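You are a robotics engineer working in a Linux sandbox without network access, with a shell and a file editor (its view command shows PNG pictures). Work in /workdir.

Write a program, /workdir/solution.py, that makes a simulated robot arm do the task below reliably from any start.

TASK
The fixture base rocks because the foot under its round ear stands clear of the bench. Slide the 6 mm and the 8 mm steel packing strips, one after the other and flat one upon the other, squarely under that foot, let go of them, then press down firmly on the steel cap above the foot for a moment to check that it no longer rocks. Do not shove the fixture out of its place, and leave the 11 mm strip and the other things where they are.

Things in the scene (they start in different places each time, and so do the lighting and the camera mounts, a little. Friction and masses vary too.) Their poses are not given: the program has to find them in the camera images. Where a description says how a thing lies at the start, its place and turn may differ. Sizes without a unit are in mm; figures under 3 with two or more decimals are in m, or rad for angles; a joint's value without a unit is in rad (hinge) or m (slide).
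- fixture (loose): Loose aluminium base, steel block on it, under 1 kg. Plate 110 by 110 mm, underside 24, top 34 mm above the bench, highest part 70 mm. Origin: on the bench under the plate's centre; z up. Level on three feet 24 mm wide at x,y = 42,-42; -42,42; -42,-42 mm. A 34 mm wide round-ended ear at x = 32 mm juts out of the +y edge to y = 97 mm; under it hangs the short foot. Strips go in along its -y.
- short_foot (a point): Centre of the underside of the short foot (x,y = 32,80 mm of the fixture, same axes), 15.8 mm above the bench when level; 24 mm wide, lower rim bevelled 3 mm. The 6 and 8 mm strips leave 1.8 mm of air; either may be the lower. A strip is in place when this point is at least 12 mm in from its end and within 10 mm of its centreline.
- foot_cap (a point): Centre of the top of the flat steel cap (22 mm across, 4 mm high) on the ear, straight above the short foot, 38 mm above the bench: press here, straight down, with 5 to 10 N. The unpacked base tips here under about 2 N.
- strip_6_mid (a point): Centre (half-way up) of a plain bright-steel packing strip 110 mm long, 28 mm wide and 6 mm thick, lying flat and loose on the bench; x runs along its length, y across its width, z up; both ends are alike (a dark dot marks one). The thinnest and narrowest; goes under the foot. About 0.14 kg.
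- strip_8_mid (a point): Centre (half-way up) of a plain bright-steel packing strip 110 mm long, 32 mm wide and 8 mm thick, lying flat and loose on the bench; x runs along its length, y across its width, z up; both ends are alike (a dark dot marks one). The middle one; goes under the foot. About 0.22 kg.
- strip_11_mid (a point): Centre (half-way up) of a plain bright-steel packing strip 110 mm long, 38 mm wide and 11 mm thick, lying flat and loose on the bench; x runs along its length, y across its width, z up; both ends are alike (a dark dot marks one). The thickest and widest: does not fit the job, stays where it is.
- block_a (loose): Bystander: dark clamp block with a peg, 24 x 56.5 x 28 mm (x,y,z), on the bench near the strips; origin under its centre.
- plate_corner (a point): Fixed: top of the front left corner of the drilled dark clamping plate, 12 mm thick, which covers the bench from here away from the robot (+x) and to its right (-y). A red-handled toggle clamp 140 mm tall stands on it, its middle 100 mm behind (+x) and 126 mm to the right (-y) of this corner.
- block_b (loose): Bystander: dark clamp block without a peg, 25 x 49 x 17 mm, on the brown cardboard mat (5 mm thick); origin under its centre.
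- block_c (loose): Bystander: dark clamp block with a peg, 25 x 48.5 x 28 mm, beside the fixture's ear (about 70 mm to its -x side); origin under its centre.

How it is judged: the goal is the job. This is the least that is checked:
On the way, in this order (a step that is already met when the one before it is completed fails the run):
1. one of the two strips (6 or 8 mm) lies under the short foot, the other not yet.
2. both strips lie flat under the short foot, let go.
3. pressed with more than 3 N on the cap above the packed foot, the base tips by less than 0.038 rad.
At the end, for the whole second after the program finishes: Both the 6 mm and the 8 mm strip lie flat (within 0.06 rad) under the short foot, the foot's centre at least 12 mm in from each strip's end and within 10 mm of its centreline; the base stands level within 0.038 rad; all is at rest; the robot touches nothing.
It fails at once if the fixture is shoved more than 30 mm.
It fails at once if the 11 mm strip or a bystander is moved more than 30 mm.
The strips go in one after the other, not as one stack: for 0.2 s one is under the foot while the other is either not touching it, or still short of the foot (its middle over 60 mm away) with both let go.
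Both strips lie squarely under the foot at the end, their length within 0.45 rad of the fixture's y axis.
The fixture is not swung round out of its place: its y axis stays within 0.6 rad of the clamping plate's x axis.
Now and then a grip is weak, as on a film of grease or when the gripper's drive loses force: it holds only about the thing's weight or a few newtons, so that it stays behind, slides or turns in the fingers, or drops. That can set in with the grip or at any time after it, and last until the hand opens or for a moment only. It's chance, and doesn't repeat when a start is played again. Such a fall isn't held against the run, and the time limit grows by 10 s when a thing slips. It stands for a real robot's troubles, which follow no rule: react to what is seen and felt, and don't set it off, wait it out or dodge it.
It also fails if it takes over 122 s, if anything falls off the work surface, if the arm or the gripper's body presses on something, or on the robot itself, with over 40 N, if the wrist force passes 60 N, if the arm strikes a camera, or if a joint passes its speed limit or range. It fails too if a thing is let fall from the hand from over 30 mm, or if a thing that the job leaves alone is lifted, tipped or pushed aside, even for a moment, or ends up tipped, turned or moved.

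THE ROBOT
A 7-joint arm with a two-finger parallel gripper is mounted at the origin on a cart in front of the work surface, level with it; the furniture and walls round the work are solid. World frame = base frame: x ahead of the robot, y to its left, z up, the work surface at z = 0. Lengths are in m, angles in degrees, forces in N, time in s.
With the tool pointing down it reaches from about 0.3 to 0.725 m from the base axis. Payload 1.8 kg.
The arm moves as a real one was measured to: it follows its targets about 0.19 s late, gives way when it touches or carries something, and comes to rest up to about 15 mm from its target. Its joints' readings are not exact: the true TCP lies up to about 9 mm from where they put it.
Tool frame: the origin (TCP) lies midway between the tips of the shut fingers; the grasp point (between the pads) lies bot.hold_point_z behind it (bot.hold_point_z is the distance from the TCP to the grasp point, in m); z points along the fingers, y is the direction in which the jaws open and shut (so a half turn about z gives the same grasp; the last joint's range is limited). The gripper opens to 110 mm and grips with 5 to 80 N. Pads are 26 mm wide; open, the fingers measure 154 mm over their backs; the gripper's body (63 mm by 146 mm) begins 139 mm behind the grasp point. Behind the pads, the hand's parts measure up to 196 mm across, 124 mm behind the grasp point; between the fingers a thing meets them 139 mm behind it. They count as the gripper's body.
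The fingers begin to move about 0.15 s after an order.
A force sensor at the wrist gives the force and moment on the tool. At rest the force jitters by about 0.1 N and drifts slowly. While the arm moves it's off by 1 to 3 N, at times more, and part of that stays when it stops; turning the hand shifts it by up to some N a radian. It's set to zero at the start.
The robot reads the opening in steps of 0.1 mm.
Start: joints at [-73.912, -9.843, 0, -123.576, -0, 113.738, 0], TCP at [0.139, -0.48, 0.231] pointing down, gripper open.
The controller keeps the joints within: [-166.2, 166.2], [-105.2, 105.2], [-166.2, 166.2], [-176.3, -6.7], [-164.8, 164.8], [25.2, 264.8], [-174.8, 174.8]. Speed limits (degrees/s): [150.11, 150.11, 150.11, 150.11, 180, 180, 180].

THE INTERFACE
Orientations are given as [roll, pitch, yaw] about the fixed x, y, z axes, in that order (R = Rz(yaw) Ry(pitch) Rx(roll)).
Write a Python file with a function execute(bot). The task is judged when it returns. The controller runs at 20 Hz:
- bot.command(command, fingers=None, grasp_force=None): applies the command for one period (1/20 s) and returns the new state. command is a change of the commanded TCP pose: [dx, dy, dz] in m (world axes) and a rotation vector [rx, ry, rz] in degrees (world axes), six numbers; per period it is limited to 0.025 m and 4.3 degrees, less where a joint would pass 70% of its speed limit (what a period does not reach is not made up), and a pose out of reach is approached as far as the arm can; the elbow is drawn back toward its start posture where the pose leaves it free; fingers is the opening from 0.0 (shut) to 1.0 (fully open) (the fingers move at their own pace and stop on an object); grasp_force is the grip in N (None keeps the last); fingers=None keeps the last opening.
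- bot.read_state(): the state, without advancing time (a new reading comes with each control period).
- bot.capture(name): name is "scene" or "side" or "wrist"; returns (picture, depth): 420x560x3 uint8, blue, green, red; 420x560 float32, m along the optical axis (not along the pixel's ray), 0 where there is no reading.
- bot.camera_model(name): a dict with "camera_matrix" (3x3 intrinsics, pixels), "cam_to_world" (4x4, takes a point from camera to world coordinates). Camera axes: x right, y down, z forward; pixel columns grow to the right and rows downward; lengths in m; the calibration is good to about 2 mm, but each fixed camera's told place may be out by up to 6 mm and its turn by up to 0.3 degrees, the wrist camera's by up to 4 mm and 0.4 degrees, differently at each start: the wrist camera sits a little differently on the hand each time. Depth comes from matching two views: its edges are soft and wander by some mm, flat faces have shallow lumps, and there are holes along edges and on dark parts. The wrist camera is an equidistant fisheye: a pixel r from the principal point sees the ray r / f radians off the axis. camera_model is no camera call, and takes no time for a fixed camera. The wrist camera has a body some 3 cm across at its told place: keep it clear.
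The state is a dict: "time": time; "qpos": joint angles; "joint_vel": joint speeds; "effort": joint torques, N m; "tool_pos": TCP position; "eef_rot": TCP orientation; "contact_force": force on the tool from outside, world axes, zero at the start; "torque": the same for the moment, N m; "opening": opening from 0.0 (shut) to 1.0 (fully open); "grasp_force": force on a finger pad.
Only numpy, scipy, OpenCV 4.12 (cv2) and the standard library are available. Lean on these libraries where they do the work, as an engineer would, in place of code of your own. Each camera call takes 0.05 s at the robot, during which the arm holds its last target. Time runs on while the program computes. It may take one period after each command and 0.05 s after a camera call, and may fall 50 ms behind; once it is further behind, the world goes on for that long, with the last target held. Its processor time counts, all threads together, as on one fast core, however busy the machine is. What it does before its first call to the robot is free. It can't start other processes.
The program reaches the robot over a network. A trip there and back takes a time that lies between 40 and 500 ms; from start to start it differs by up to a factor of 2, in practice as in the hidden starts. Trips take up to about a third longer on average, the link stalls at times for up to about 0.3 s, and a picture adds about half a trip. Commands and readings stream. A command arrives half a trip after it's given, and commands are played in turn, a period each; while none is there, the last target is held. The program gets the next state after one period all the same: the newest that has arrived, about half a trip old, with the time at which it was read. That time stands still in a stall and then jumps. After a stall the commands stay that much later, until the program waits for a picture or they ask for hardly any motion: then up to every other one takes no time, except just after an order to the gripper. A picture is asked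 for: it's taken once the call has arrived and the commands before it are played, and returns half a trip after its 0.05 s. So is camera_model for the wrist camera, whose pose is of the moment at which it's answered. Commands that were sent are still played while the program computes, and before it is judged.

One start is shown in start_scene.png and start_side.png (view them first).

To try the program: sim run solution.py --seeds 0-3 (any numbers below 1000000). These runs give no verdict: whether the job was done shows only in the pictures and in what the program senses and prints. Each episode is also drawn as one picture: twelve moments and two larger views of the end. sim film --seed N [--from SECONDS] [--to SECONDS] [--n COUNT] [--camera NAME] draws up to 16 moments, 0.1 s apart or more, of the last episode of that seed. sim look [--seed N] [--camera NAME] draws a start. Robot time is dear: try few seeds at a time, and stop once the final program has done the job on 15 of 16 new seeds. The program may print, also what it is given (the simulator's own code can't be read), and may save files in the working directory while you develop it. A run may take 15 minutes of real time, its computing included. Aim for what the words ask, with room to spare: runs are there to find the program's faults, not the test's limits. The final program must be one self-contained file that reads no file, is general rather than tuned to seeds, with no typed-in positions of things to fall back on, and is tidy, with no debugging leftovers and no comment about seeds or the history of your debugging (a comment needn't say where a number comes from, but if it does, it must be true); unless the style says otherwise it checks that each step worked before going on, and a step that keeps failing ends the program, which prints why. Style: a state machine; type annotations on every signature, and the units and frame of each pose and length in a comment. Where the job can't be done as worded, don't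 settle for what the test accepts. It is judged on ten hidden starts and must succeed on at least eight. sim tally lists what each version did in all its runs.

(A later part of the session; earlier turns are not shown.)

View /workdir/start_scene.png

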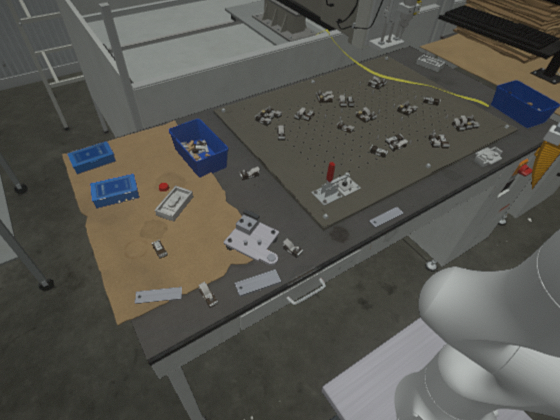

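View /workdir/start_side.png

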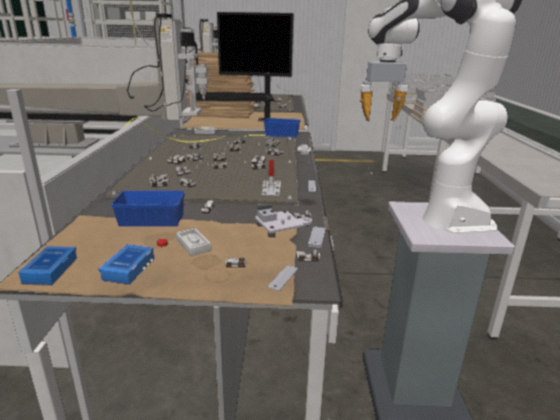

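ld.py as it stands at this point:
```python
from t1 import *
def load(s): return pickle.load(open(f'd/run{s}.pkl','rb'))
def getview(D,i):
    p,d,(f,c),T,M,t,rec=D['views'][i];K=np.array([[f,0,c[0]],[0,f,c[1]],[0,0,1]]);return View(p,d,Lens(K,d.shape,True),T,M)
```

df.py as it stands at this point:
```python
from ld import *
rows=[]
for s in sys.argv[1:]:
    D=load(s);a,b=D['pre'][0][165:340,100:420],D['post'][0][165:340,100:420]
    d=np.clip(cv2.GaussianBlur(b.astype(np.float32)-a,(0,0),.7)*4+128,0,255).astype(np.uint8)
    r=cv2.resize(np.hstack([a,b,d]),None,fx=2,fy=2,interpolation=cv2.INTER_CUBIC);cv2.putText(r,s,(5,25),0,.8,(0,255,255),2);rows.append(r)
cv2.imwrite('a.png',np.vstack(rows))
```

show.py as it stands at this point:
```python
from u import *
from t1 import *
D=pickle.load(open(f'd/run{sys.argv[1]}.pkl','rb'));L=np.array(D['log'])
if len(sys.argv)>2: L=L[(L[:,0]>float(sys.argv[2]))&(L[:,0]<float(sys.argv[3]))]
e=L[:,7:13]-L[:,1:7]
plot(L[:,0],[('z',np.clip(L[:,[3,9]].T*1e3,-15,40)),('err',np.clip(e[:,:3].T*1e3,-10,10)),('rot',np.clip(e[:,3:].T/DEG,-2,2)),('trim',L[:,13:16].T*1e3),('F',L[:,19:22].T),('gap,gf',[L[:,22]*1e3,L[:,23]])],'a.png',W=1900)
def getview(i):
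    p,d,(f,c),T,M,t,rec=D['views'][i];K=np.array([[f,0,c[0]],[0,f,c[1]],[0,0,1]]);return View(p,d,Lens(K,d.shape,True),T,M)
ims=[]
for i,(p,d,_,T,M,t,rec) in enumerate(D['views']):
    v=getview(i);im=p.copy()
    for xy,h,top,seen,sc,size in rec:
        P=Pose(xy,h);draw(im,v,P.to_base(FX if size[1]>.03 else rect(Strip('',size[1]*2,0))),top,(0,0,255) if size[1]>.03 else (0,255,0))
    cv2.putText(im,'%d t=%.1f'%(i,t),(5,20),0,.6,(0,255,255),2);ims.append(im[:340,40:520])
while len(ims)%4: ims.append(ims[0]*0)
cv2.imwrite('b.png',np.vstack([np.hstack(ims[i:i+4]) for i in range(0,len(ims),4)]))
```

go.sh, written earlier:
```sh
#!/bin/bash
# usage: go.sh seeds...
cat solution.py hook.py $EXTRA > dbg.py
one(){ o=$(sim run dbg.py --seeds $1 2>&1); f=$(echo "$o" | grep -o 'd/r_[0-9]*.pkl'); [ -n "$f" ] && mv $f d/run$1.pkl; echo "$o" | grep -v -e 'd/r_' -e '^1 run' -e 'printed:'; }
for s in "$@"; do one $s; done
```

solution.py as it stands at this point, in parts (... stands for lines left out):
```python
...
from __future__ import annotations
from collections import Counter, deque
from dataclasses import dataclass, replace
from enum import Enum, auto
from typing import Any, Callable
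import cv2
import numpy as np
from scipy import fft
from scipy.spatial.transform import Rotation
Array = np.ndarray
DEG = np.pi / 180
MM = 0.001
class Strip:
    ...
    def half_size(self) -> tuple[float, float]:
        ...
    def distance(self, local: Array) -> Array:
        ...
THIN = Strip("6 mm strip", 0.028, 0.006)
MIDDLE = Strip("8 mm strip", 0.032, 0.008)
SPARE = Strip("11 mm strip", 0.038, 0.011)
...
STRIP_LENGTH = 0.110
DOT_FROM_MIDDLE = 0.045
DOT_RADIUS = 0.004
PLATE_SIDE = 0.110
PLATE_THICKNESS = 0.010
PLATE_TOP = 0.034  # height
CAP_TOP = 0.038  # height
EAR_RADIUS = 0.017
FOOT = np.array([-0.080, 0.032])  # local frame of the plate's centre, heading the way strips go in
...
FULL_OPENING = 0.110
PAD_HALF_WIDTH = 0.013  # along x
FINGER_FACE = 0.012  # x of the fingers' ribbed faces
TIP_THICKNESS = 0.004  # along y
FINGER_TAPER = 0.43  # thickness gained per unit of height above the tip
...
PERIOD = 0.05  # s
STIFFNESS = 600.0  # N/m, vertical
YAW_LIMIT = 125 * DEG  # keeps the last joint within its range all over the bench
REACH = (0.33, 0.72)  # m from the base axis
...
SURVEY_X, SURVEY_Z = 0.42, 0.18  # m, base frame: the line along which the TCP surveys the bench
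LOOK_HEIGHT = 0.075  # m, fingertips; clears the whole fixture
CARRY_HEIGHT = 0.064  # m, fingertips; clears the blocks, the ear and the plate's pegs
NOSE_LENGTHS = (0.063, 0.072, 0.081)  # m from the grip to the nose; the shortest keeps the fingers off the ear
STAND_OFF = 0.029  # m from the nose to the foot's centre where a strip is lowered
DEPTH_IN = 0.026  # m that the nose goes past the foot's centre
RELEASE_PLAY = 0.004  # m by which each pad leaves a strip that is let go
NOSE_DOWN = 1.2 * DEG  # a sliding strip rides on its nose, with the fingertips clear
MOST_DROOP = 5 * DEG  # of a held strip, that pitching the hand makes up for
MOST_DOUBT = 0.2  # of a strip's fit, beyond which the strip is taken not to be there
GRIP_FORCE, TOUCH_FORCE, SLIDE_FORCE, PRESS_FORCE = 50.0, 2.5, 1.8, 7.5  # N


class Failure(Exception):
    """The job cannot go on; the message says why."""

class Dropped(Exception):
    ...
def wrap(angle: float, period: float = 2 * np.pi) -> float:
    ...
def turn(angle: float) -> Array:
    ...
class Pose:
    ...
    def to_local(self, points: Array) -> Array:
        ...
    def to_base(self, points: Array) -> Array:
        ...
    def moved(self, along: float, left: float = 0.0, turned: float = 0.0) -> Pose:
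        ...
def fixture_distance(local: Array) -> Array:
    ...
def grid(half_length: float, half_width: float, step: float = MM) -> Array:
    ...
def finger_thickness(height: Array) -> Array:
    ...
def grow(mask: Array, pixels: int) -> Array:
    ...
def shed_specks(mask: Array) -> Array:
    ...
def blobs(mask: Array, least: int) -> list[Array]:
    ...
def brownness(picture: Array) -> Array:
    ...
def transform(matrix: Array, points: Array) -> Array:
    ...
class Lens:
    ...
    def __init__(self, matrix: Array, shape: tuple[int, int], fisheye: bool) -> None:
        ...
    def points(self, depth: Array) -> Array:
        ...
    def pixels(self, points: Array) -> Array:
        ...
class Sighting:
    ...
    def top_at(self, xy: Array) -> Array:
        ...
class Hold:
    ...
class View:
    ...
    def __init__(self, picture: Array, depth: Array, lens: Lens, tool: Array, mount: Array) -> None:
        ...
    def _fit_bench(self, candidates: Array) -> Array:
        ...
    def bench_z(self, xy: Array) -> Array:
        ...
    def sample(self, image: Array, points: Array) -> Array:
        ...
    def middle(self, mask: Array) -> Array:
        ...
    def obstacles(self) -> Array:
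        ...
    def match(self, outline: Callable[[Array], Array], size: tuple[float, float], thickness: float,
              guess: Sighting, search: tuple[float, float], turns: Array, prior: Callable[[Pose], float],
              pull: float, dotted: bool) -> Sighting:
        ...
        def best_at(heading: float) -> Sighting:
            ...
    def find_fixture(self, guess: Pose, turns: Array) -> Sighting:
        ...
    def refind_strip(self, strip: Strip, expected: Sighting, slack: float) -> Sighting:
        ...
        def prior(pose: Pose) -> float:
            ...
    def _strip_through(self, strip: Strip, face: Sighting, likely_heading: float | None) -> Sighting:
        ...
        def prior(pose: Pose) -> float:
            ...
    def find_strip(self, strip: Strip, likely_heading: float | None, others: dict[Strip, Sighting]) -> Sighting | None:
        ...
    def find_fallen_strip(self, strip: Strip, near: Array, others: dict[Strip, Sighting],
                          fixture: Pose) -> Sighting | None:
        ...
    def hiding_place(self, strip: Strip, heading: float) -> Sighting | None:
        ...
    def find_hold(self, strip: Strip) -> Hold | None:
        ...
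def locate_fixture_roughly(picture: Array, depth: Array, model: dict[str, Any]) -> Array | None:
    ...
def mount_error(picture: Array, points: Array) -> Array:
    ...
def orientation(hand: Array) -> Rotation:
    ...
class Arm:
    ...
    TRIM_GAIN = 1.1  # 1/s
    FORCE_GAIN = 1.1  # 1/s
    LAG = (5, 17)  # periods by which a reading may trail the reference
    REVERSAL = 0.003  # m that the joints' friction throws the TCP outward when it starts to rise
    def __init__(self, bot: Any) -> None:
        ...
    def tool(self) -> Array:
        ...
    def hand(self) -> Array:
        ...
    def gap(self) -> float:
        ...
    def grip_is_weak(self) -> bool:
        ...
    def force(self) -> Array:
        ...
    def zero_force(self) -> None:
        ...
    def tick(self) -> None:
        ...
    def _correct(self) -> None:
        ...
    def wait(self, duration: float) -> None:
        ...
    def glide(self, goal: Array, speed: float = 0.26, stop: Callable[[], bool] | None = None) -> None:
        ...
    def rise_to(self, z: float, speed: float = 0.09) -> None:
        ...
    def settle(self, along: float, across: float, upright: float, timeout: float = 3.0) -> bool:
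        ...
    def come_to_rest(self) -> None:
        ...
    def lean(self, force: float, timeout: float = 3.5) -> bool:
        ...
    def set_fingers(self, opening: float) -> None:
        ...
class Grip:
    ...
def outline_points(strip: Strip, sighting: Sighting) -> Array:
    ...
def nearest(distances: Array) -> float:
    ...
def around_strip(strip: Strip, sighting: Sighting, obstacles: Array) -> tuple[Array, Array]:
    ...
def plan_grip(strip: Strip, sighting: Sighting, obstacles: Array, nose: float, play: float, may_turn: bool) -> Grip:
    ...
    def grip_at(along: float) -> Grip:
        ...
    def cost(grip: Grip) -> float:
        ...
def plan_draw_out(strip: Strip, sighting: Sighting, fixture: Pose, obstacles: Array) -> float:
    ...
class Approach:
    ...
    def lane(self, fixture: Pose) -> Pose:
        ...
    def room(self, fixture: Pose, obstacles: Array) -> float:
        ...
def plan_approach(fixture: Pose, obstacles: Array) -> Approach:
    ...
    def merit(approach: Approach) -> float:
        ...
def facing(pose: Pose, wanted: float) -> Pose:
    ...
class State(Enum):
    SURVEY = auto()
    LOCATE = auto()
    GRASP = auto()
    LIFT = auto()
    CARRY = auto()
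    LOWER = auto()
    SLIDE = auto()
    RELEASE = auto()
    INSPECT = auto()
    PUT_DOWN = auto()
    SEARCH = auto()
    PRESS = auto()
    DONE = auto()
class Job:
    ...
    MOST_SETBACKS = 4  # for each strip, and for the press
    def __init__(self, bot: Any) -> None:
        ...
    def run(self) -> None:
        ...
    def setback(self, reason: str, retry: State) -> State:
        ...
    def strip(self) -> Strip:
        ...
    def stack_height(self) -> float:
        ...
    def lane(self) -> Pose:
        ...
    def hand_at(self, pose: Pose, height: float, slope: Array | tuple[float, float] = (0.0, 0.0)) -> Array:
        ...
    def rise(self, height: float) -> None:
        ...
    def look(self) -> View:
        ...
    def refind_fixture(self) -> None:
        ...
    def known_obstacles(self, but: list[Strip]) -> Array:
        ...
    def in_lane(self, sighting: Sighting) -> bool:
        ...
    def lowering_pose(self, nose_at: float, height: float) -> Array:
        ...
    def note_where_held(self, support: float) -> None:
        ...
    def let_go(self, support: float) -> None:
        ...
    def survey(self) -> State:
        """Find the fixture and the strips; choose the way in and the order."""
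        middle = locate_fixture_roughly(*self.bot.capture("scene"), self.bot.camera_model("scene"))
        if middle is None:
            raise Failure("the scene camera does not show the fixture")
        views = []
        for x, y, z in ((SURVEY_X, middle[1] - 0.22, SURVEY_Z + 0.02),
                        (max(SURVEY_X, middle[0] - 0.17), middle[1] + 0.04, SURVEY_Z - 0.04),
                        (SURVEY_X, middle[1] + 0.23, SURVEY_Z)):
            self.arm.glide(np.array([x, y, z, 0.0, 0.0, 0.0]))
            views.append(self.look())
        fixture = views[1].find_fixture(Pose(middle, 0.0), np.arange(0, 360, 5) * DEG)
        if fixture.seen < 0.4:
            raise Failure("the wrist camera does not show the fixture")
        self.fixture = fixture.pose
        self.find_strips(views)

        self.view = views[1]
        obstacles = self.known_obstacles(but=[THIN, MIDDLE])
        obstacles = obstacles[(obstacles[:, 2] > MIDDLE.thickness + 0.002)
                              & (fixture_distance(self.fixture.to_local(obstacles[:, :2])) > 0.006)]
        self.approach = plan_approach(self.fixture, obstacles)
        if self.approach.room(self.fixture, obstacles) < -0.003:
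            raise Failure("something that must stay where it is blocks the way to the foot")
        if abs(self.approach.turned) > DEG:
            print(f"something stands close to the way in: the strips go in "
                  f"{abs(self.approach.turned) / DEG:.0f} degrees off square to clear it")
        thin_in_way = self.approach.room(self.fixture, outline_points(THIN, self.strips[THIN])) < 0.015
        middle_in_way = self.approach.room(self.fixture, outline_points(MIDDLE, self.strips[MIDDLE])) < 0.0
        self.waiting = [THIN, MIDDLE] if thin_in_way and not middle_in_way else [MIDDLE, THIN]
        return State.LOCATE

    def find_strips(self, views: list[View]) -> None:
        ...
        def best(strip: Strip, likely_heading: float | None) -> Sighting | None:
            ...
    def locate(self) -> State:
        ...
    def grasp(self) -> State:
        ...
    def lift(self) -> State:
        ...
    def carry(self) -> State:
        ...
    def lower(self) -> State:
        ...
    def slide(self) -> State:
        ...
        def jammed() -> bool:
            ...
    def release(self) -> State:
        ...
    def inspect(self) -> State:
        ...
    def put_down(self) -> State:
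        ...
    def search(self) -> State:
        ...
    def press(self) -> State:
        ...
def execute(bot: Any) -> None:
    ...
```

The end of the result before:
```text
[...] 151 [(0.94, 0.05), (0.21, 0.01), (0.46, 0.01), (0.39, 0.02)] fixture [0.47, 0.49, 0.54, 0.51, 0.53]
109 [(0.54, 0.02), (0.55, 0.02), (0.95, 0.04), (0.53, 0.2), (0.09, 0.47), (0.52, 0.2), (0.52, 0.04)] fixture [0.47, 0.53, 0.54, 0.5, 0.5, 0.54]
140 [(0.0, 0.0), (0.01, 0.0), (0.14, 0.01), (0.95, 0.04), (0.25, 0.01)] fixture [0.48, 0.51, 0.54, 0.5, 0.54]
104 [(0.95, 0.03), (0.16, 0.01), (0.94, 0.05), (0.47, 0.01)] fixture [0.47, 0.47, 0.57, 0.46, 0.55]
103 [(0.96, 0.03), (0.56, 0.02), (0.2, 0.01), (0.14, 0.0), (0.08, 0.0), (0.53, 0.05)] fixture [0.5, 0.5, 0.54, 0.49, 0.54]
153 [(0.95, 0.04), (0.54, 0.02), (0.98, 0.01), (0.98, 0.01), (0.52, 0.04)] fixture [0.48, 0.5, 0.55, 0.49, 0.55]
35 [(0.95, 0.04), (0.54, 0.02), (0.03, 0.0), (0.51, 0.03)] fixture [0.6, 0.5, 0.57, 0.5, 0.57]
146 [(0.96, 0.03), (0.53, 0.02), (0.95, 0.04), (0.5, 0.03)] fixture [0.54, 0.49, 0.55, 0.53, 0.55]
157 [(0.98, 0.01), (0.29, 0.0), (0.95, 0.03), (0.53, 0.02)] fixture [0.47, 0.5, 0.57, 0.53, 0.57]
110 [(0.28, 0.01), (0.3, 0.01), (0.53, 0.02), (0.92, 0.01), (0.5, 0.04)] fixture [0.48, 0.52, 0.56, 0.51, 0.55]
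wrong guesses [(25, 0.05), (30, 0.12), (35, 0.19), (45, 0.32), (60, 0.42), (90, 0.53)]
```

```bash
cd /workdir; sed -i 's/^MOST_DOUBT = 0.2 /MOST_DOUBT = 0.15 /; s/if fixture.seen < 0.4:/if fixture.seen < 0.25:/' solution.py; python3 - <<'E'
from ld import *
D=load(109);v=getview(D,10);xy,h=D['views'][9][6][0][:2];F=Pose(xy,h);r=D['views'][6][6][0]
g=v.find_fallen_strip(MIDDLE,v.tool[:2,3]+[.04,0],{THIN:Sighting(Pose(r[0],r[1]),.006)},F);print(g,np.degrees(g.slope))
print(getview(D,11).refind_strip(MIDDLE,g,.025))
E
cat > inj2.py <<'E'
def _inject(plan):
    global execute
    inner=execute
    def execute(bot):
        class B:
            n=0;cnt=0;key=None
            def __getattr__(s,k): return getattr(bot,k)
            def command(s,c,fingers=None,grasp_force=None):
                if _D['ev']:
                    name=_D['ev'][-1][1];key=(name,len(_D['job'].packed))
                    if key!=s.key and name=='release': s.n=0
                    s.cnt=s.cnt+1 if key==s.key else 0;s.key=key
                    if key in plan and plan[key][0]==s.cnt: s.n=plan.pop(key)[1];_say('<<slip>>')
                if s.n>0: s.n-=1;fingers=.36
                return bot.command(c,fingers=fingers,grasp_force=grasp_force)
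        inner(B())
E
(cat inj2.py; echo "_inject({('slide',0):(22,200),('slide',1):(22,200)})") > x.py; EXTRA=x.py ./go.sh 114
(cat inj2.py; echo "_inject({('carry',0):(16,4),('lower',1):(6,4)})") > x.py; EXTRA=x.py ./go.sh 125; python3 df.py 114 125
```

View /workdir/a.png

```text
Sighting(pose=Pose(xy=array([0.5, 0. ]), heading=np.float64(0.21816615649929094)), top=0.013763206690924804, slope=(0.09778636020476433, 0.02799529523719163), seen=0.9172146949399705, doubt=0.07279111877892105, score=3562.8134765625) [5.6 1.6]
Sighting(pose=Pose(xy=array([0.5, 0. ]), heading=np.float64(0.21816615649929094)), top=0.013769373543831882, slope=(0.09778636020476433, 0.02799529523719163), seen=0.9219731718462593, doubt=0.06682421693203294, score=np.float64(3624.788623046875))
seed 114: ran (85.59 s, 1.42 s of it while the program computed)
  peaks (forces smoothed over 0.04 s; joint_speed as a share of its limit): {'wrist_N': 7.87, 'joint_speed': 0.65}
    8 mm strip: 3 mm in, 0 mm off centre, 0 degrees off square, 74% in sight
    34.3 s, 8 mm strip: it is not well under the foot; going on with LOCATE
    8 mm strip: 23 mm in, 1 mm off centre, 1 degrees off square, 57% in sight
    6 mm strip: 5 mm in, 0 mm off centre, 1 degrees off square, 72% in sight
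    63.6 s, 6 mm strip: it is not well under the foot; going on with LOCATE
    6 mm strip: 26 mm in, 1 mm off centre, 1 degrees off square, 54% in sight
    pressed with 7.6 N; the cap stood 2.2 mm below its level height
    done: the foot is packed and the base stands firm
    |survey@1 foot [497.  21.] 11 appr (0, 0.0, 0.063) 8 {'11': 0.98, '8 ': 0.96, '6 ': 0.95} |locate@11 grip -8/0/50/23 |grasp@16 z0.4 gap 28.9 |lift@19 hold 65.5/0.6/0.0 |carry@21 hold 65.5/0.7/0.1 |lower@25 z0.7 |slide@29 <<slip>> |release@32 |inspect@33 |locate@34 grip -8/0/50/28 |grasp@36 z-0.2 gap 28.9 |slide@39 |release@41 |inspect@42 |locate@44 grip -8/0/46/1000 |grasp@46 z0.2 gap 24.6 |lift@49 hold 63.5/0.7/0.1 |carry@51 hold 62.5/0.7/0.1 |lower@53 z9.1 |slide@58 <<slip>> |release@61 |inspect@62 |locate@64 grip -8/0/46/32 |grasp@65 gap 23.9 |slide@69 |release@70 |inspect@72 |press@74 z35.9
seed 114 drawn, picture: /workdir/pics/film_34_114.png
seed 125: ran (96.43 s, 1.95 s of it while the program computed)
  peaks (forces smoothed over 0.04 s; joint_speed as a share of its limit): {'wrist_N': 7.77, 'joint_speed': 0.57}
    something stands close to the way in: the strips go in 18 degrees off square to clear it
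    24.5 s, 8 mm strip: it slipped out of the fingers; going on with SEARCH
    8 mm strip: 26 mm in, 2 mm off centre, 19 degrees off square, 33% in sight
    61.8 s, 6 mm strip: it slipped out of the fingers; going on with SEARCH
    6 mm strip: 26 mm in, 2 mm off centre, 20 degrees off square, 35% in sight
    pressed with 7.5 N; the cap stood 2.1 mm below its level height
    done: the foot is packed and the base stands firm
    |survey@1 foot [561.  93.] 9 appr (18, 0.0, 0.063) 8 {'11': 0.97, '8 ': 0.96, '6 ': 0.97} |locate@12 grip -8/0/50/27 |grasp@17 z-1.2 gap 28.9 |lift@21 hold 65.5/0.2/0.2 |carry@23 <<slip>> |search@24 |locate@27 grip -8/0/50/91 |grasp@29 z-0.3 gap 28.9 |lift@33 hold 63.5/0.1/-0.1 |carry@34 hold 63.5/0.1/-0.1 |lower@36 z0.6 |slide@40 |release@44 |inspect@45 |locate@47 grip -8/0/46/296 |grasp@50 z0.3 gap 24.6 |lift@55 hold 62.5/-0.1/0.0 |carry@56 hold 62.0/-0.1/0.1 |lower@60 <<slip>> |search@62 |locate@63 grip -8/0/46/22 |grasp@65 gap 23.7 |lift@70 hold 64.0/2.7/0.3 |carry@71 hold 64.0/2.6/0.2 |lower@73 z10.4 |slide@77 |release@81 |inspect@83 |press@84 z36.1
seed 125 drawn, picture: /workdir/pics/film_35_125.png
```

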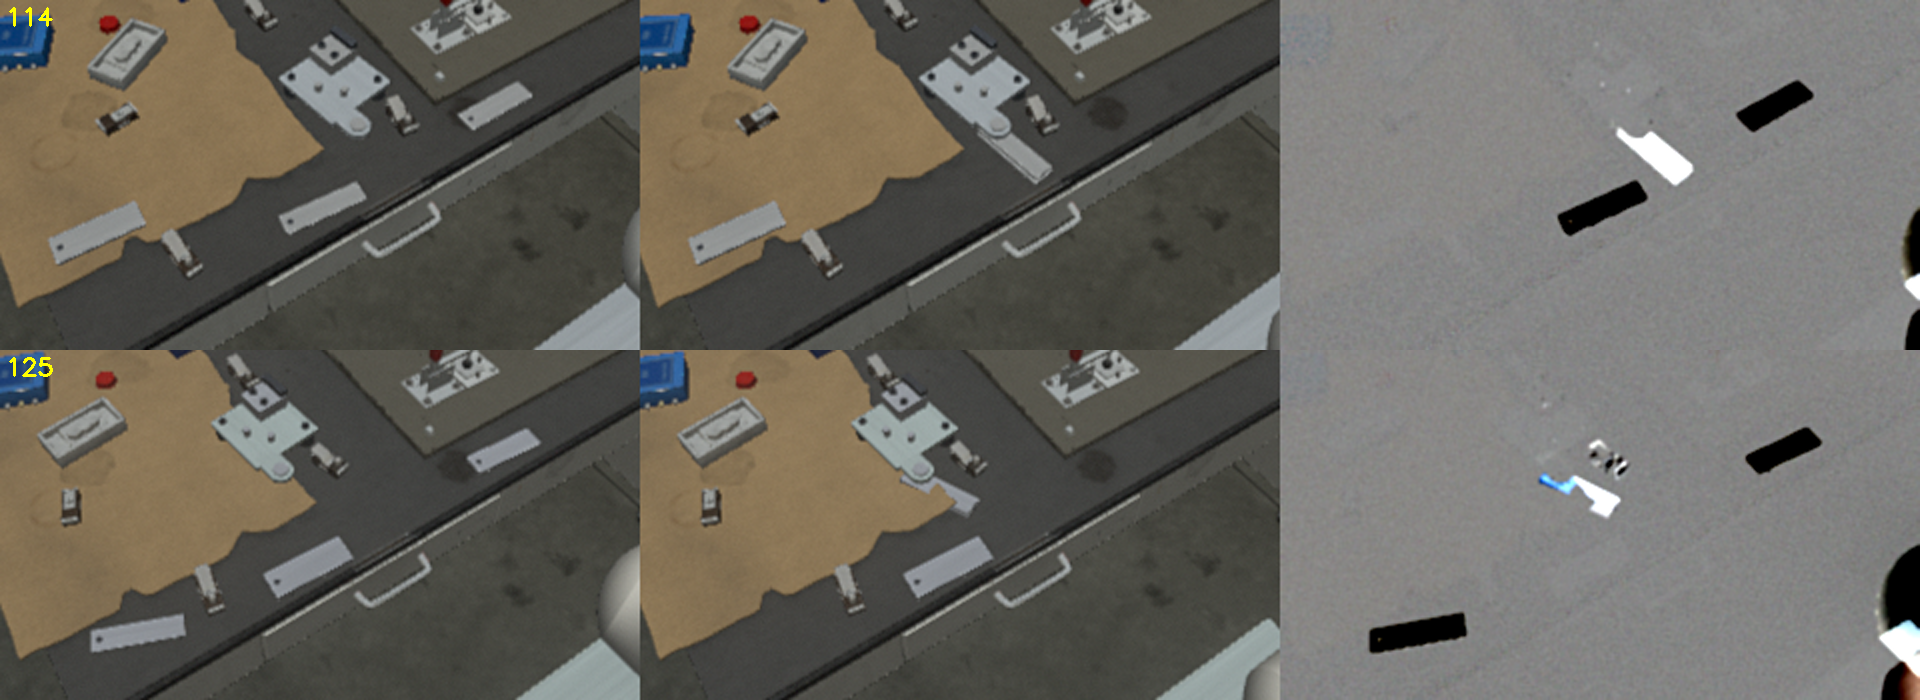

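```bash
cd /workdir; python3 show.py 125; python3 - <<'E'
from ld import *
ims=[]
for s in (125,157,104,146):
    D=load(s);v=getview(D,1);xy,h=D['views'][1][6][0][:2];F=Pose(xy,h);im=D['views'][1][0].copy()
    m=v.solid&(v.height>.01);o=im.copy();o[m]=(0,0,255)
    px=v.lens.pixels(transform(np.linalg.inv(v.camera),np.r_[F.to_base(FOOT),.02][None]))[0].astype(int)
    y0=max(px[1]-30,0);x0=px[0]-80
    ims.append(cv2.resize(np.vstack([im[y0:y0+150,x0:x0+160],o[y0:y0+150,x0:x0+160]]),None,fx=3,fy=3,interpolation=cv2.INTER_NEAREST))
cv2.imwrite('a.png',np.hstack(ims))
E
```

View /workdir/a.png

View /workdir/b.png

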